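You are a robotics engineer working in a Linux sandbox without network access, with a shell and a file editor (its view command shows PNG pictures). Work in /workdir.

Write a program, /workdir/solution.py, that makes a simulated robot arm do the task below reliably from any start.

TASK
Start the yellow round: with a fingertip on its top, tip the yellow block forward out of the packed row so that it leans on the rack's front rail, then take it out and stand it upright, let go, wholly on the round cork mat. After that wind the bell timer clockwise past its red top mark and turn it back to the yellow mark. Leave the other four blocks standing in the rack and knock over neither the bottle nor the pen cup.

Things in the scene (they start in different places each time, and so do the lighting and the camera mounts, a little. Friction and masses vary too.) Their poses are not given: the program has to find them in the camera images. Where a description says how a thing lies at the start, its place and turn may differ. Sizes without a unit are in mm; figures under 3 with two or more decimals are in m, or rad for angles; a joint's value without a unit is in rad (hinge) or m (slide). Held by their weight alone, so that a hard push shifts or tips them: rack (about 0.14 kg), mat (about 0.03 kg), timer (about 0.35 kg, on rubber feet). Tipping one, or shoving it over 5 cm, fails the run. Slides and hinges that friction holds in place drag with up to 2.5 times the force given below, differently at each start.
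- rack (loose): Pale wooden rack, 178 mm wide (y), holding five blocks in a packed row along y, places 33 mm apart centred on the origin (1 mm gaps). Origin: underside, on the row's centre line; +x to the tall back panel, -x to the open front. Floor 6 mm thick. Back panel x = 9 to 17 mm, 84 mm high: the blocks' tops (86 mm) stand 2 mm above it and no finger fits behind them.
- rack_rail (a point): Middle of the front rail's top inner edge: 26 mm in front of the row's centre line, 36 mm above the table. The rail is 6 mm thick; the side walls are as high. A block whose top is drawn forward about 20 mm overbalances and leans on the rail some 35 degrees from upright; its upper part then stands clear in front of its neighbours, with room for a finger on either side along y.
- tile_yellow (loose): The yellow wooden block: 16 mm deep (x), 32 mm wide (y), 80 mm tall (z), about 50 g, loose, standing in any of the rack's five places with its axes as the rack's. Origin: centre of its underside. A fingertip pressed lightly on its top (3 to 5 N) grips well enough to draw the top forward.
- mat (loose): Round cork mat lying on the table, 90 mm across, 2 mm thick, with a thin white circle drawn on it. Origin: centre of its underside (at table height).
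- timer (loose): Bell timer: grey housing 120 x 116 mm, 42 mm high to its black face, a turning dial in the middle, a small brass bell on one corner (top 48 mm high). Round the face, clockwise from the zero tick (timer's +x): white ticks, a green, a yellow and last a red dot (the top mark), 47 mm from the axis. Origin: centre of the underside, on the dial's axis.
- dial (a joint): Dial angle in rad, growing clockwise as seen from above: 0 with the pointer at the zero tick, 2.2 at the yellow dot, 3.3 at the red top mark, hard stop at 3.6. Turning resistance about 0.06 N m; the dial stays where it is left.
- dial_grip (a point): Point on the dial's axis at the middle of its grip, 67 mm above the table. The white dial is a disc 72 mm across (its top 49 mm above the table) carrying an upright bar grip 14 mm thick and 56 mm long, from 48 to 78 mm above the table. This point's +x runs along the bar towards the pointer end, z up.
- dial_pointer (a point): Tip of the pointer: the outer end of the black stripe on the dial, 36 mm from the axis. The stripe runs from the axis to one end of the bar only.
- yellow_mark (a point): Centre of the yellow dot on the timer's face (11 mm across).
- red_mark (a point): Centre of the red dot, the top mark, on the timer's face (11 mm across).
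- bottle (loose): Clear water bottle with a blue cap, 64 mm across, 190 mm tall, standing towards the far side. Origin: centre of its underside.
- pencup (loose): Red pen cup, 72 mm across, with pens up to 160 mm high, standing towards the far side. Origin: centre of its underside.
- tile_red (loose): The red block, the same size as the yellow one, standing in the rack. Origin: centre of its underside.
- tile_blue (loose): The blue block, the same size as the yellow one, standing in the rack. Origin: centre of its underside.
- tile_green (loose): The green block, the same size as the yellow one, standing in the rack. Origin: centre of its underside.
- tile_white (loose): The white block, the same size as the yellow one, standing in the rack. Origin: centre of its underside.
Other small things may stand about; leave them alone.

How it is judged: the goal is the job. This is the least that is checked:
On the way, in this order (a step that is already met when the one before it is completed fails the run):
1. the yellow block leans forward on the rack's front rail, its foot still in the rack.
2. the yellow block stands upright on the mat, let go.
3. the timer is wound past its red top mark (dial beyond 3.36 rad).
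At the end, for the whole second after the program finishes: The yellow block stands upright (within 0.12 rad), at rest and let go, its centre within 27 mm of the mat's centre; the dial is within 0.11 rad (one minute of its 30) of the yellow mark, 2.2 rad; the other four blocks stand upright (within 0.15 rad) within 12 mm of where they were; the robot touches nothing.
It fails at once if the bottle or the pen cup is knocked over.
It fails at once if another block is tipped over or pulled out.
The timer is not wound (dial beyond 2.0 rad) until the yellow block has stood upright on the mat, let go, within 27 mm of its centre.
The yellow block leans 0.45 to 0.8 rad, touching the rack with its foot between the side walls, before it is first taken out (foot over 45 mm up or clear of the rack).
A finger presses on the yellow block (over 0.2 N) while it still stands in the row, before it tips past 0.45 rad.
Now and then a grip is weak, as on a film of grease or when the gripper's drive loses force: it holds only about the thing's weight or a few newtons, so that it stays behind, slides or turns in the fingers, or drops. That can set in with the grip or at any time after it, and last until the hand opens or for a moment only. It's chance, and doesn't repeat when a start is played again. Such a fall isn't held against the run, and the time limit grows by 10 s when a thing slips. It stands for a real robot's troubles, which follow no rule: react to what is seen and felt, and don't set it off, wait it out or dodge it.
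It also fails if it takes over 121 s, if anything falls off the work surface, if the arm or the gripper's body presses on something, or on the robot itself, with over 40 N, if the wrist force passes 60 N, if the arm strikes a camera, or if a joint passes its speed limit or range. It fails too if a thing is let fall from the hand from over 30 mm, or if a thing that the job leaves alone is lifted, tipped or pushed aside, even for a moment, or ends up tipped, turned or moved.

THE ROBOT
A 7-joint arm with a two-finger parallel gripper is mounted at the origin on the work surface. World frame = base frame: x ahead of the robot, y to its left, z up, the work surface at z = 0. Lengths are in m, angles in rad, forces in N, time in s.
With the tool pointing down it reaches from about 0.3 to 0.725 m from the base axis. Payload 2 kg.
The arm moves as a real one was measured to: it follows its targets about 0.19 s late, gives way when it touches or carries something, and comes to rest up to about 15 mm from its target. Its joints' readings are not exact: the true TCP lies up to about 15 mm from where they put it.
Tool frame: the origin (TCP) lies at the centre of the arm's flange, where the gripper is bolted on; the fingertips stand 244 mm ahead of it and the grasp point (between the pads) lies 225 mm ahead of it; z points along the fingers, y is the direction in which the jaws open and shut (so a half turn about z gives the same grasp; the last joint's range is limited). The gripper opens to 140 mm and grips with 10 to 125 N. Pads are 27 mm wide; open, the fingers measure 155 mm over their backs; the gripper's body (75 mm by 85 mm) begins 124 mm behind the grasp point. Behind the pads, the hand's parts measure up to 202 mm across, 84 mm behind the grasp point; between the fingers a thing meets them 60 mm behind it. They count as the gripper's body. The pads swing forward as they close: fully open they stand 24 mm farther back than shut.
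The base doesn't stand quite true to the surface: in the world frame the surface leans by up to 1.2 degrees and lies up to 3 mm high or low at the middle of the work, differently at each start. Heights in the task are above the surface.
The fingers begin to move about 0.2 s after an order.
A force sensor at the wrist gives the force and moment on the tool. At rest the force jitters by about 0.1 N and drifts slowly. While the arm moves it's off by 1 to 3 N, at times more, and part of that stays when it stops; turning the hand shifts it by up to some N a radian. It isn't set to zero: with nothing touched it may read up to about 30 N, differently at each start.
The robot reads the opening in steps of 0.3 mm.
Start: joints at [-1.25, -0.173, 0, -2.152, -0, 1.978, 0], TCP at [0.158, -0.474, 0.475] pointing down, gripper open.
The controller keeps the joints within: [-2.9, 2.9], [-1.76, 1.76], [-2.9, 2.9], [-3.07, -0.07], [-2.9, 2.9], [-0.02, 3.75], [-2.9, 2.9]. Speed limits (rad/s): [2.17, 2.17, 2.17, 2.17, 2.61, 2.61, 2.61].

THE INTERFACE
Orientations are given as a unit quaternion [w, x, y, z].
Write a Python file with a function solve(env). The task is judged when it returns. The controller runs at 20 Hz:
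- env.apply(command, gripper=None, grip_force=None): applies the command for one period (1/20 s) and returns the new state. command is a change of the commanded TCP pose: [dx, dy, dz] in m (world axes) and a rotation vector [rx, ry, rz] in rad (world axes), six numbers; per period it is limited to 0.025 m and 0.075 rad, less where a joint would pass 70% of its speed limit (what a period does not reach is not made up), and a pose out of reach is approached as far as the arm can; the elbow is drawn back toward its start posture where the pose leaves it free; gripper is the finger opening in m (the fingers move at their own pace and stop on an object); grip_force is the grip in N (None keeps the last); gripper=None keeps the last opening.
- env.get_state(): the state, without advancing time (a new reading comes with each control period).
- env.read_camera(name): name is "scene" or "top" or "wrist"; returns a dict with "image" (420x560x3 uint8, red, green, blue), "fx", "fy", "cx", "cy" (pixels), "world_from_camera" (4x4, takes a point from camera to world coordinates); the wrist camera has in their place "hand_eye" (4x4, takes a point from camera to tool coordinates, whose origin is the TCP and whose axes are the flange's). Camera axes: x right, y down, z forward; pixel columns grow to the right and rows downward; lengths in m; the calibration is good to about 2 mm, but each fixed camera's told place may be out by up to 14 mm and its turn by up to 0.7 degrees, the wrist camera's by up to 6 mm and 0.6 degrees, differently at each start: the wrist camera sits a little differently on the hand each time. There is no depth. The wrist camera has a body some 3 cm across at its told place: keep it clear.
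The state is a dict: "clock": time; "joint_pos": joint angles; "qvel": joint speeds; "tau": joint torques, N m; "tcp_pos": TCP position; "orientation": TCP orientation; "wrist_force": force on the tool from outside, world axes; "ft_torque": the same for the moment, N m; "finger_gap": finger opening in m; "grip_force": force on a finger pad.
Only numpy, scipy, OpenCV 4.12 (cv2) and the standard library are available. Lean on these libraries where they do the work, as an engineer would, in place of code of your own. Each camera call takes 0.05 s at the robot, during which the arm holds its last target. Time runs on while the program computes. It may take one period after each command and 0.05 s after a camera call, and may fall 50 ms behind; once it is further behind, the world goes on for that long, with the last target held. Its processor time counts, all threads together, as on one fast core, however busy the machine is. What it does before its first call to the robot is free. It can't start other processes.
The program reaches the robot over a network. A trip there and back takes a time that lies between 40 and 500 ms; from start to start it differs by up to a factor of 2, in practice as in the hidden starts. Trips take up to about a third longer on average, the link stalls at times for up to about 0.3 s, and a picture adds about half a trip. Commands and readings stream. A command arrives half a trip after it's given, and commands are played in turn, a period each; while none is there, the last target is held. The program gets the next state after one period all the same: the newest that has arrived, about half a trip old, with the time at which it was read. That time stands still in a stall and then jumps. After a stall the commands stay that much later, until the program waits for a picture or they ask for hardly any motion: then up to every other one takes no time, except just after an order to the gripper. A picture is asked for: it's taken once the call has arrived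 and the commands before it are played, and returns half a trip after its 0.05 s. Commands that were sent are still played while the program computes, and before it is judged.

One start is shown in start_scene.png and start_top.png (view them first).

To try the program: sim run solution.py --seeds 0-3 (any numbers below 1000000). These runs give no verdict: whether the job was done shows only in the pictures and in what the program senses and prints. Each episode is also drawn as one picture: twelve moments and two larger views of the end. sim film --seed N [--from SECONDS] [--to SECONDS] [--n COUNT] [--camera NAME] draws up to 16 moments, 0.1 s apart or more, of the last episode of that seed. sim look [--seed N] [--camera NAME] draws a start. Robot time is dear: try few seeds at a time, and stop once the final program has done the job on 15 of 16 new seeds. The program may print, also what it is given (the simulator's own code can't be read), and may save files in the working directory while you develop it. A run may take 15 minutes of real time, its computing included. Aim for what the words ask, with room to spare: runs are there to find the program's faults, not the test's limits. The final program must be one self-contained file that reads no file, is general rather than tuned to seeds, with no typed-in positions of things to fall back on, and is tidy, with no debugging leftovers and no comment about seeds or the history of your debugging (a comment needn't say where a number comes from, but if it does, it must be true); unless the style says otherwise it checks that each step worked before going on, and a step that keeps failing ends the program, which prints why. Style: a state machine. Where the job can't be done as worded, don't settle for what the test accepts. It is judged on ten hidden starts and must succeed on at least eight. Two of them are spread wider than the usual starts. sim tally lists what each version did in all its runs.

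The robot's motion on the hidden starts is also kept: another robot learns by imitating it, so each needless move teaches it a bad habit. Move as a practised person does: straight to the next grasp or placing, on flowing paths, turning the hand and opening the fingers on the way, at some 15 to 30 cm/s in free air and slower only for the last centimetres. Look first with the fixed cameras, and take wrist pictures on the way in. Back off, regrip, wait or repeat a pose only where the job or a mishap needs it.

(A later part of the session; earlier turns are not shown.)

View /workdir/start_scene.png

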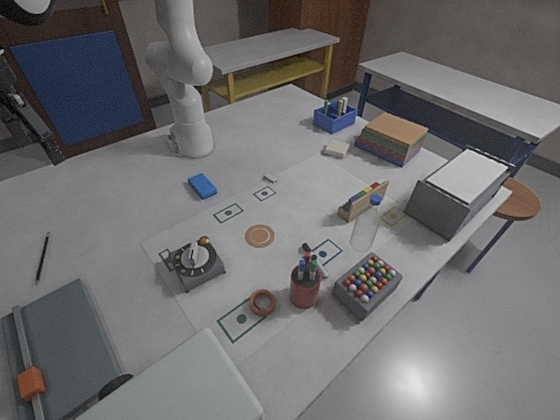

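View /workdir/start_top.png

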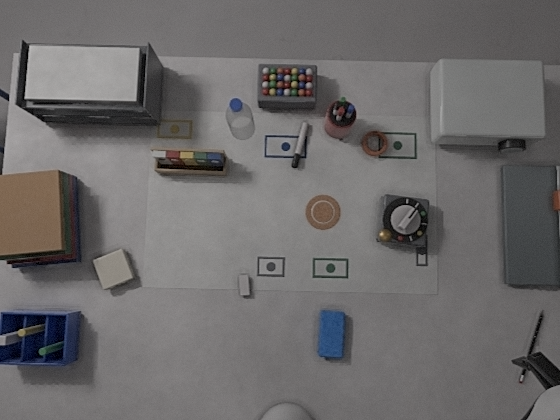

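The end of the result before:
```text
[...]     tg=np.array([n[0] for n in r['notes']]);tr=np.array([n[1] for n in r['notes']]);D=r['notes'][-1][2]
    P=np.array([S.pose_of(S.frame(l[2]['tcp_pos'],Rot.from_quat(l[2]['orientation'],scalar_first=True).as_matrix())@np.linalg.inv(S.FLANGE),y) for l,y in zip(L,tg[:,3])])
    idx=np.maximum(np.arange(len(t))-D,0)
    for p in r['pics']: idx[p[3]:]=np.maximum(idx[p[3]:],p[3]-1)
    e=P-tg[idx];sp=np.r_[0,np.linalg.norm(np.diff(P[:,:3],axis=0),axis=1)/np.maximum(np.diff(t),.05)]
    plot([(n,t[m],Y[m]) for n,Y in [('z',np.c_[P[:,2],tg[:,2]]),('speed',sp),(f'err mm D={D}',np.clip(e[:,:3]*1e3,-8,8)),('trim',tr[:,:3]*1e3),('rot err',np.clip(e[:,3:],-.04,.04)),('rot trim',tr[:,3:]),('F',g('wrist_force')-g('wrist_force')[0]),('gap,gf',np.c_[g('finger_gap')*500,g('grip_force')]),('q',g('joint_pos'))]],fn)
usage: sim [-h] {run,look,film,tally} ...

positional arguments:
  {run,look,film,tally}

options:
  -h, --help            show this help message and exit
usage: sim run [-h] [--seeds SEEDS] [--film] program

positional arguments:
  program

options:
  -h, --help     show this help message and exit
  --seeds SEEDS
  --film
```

View /workdir/pics/film_53_14.png

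```bash
cd /workdir && cat log_g2.txt | cut -c1-200; ls data | grep -v "^s0" | tr '\n' ' '; cat show.py
```

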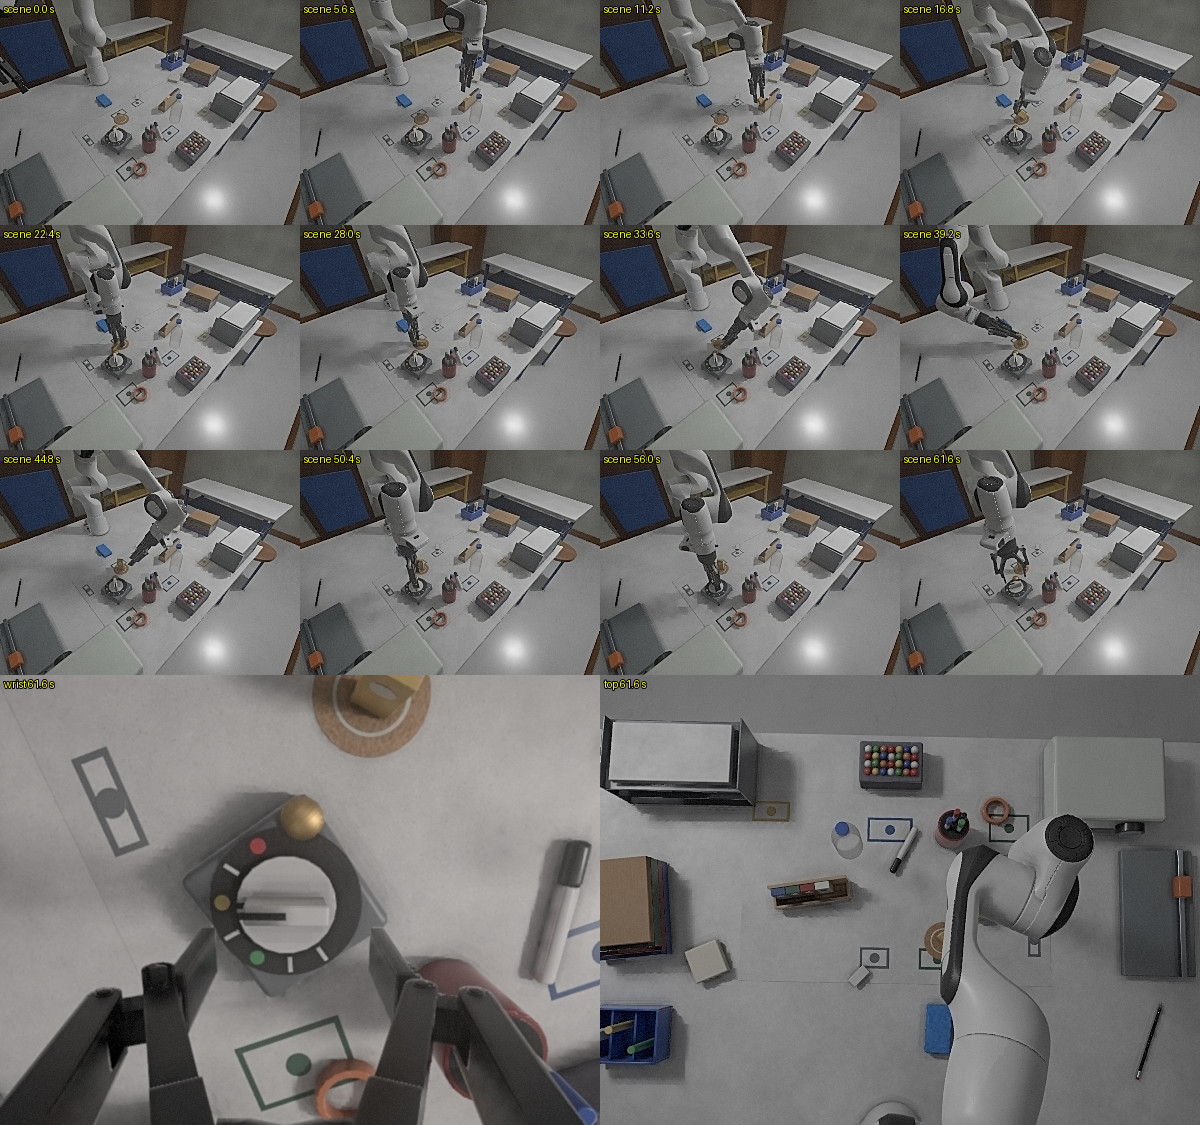

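```text
seed 14: ran (61.58 s, 0.98 s of it while the program computed)
  peaks (forces smoothed over 0.04 s; joint_speed as a share of its limit): {'wrist_N': 16.02, 'joint_speed': 0.58}
  printed:
      0.0 s  survey
      0.8 s  approach_rack
      4.8 s  rack [ 0.5684  0.1943 -0.0035  0.1374 -0.0023  0.0015] [ 0.0196 -0.0204 -0.0035  0.0074 -0.0023  0.0015] 0 0 4.69 0.77
      4.8 s  tip_block
      6.6 s  touch 0.0048 [ 0.0013  0.0007  0.0048 -0.0044 -0.0032 -0.0083]
      9.2 s  check_slot
      9.7 s  lean [-0.0068  0.0021  0.0016  0.0237 -0.0002  0.0117] 0.77 [-0.0004 -0.0649  0.0106 -0.0105 -0.0022  0.616 ] 0.86 [0.   0.45 0.07]
      9.7 s  grasp_block
     11.6 s  grasp err [-0.0038 -0.001   0.003   0.0058  0.0007  0.0024]
     12.2 s  carry_block
     14.8 s  stand_block
     15.3 s  mat [-0.0088 -0.0004  0.0045] 0.92
     15.3 s  held [ 0.028  0.    -0.051  0.     0.     0.445] [ 0.005 -0.    -0.001  0.    -0.    -0.014] 0.66 [ 0.46 -0.12  0.09  0.15  0.   -0.45]
     16.0 s  touch 0.0161 [ 0.008   0.0021  0.0161 -0.008   0.0035 -0.0069]
     17.3 s  check_block
       blob 912 [ 0.471 -0.197  0.014  2.678 -1.568 -2.431] 0.54 0.95
     17.8 s  the block does not stand on the middle of the mat
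     17.8 s  approach_block
     17.8 s  cost 0.15
     19.6 s  grip [ 3.   -1.57  0.02] [ 0.45 -0.13  0.06 -1.32 -0.    0.  ]
       blob 1546 [ 0.469 -0.195  0.02  -2.509 -1.569  2.743] 0.88 0.97
     20.1 s  grasp_block
     22.2 s  grasp err [-0.0014 -0.0002  0.0048  0.0013  0.0006  0.0028]
     22.9 s  shift_block
     26.9 s  touch 0.0056 [-0.0033 -0.0007  0.0056 -0.0074 -0.0038 -0.0103]
     28.2 s  search_block
     29.3 s  check_block
       blob 1458 [ 0.48  -0.106  0.017 -2.242 -1.569 -1.711] 0.77 0.98
     29.7 s  the block does not stand on the middle of the mat
     29.7 s  approach_block
     29.7 s  cost 0.62
     31.2 s  grip [ 3.   -1.    0.07] [ 0.47 -0.12  0.06  0.76 -0.   -0.57]
       blob 1754 [ 0.483 -0.105  0.015 -1.295 -1.568 -2.652] 0.93 0.95
     31.6 s  grasp_block
     34.0 s  grasp err [ 0.0027 -0.0035  0.0013  0.0085 -0.0101 -0.01  ]
     34.5 s  carry_block
     37.2 s  stand_block
     37.6 s  mat [-0.0115  0.0054 -0.0056] 0.89
     37.6 s  held [-0.05   0.    -0.028  1.571  0.984  0.   ] [-0.003  0.     0.002  0.     0.04   0.   ] 0.61 [ 0.46 -0.12  0.09  0.77  0.    0.98]
     39.1 s  touch 0.0018 [0.0005 0.0009 0.0018 0.0031 0.0026 0.0038]
     40.5 s  check_block
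       blob 1074 [ 0.443 -0.115  0.015 -0.822 -1.2    0.005] 0.47 0.94
     40.9 s  the block does not stand on the middle of the mat
     40.9 s  approach_block
     40.9 s  cost 0.32
     43.3 s  grip [ 1.   -0.62  0.07] [ 0.48 -0.08  0.08  0.75 -0.   -0.57]
       blob 1264 [ 0.408 -0.167  0.01  -1.985 -1.569  1.126] 0.57 0.97
     43.7 s  grasp_block
     45.8 s  grasp err [ 0.0037  0.0016  0.0013 -0.0116 -0.0058 -0.0076]
     46.4 s  the jaws missed the block
     46.4 s  regain_block
     46.4 s  the block is not in the hand
     46.4 s  search_block
     48.0 s  check_block
       blob 766 [ 0.456 -0.12  -0.004 -0.801 -0.001  0.019] 0.43 1.0
     48.4 s  approach_timer
     50.1 s  timer [-0.0114 -0.0029  0.0082  0.0027 -0.0042 -0.0008] 0.722 0.96
     50.1 s  grasp_dial
     51.5 s  grasp err [ 0.0013  0.0038  0.0047 -0.009   0.0131  0.0122]
     52.5 s  wind_dial
     55.9 s  timer [-0.0006 -0.0029  0.     -0.0156 -0.0042 -0.0016] 3.504 0.81
     55.9 s  set_dial
     58.1 s  timer [ 0.0007 -0.0021  0.0004  0.0091 -0.0062  0.0022] 2.226 0.84
     58.1 s  leave_dial
     59.9 s  timer [ 0.0005 -0.0039  0.001   0.0021 -0.0054  0.0022] 2.217 0.98
     59.9 s  check_rack
       change [0.01 0.01 0.   0.01]
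    done: the block stands on the mat and the timer is set
    id 90077
seed 14 drawn, picture: /workdir/pics/film_53_14.png
1 run
a_2.pkl b_0.pkl b_1.pkl b_2.pkl c_2.pkl c_3.pkl c_4.pkl c_5.pkl d_3.pkl d_4.pkl d_5.pkl d_6.pkl e_10.pkl e_11.pkl e_12.pkl e_7.pkl e_8.pkl e_9.pkl f_7.pkl f_8.pkl f_9.pkl g1_13.pkl g2_14.pkl g3_15.pkl g4_16.pkl p1_2.pkl import sys
from an import *
r=load(sys.argv[1])
sheet([p[1]['image'][100:380,110:450,::-1] for p in r['pics'][3:] if p[0]=='wrist'],'m0.png',4,1.3)
traces(r,'m1.png',*map(float,sys.argv[2:]))
```

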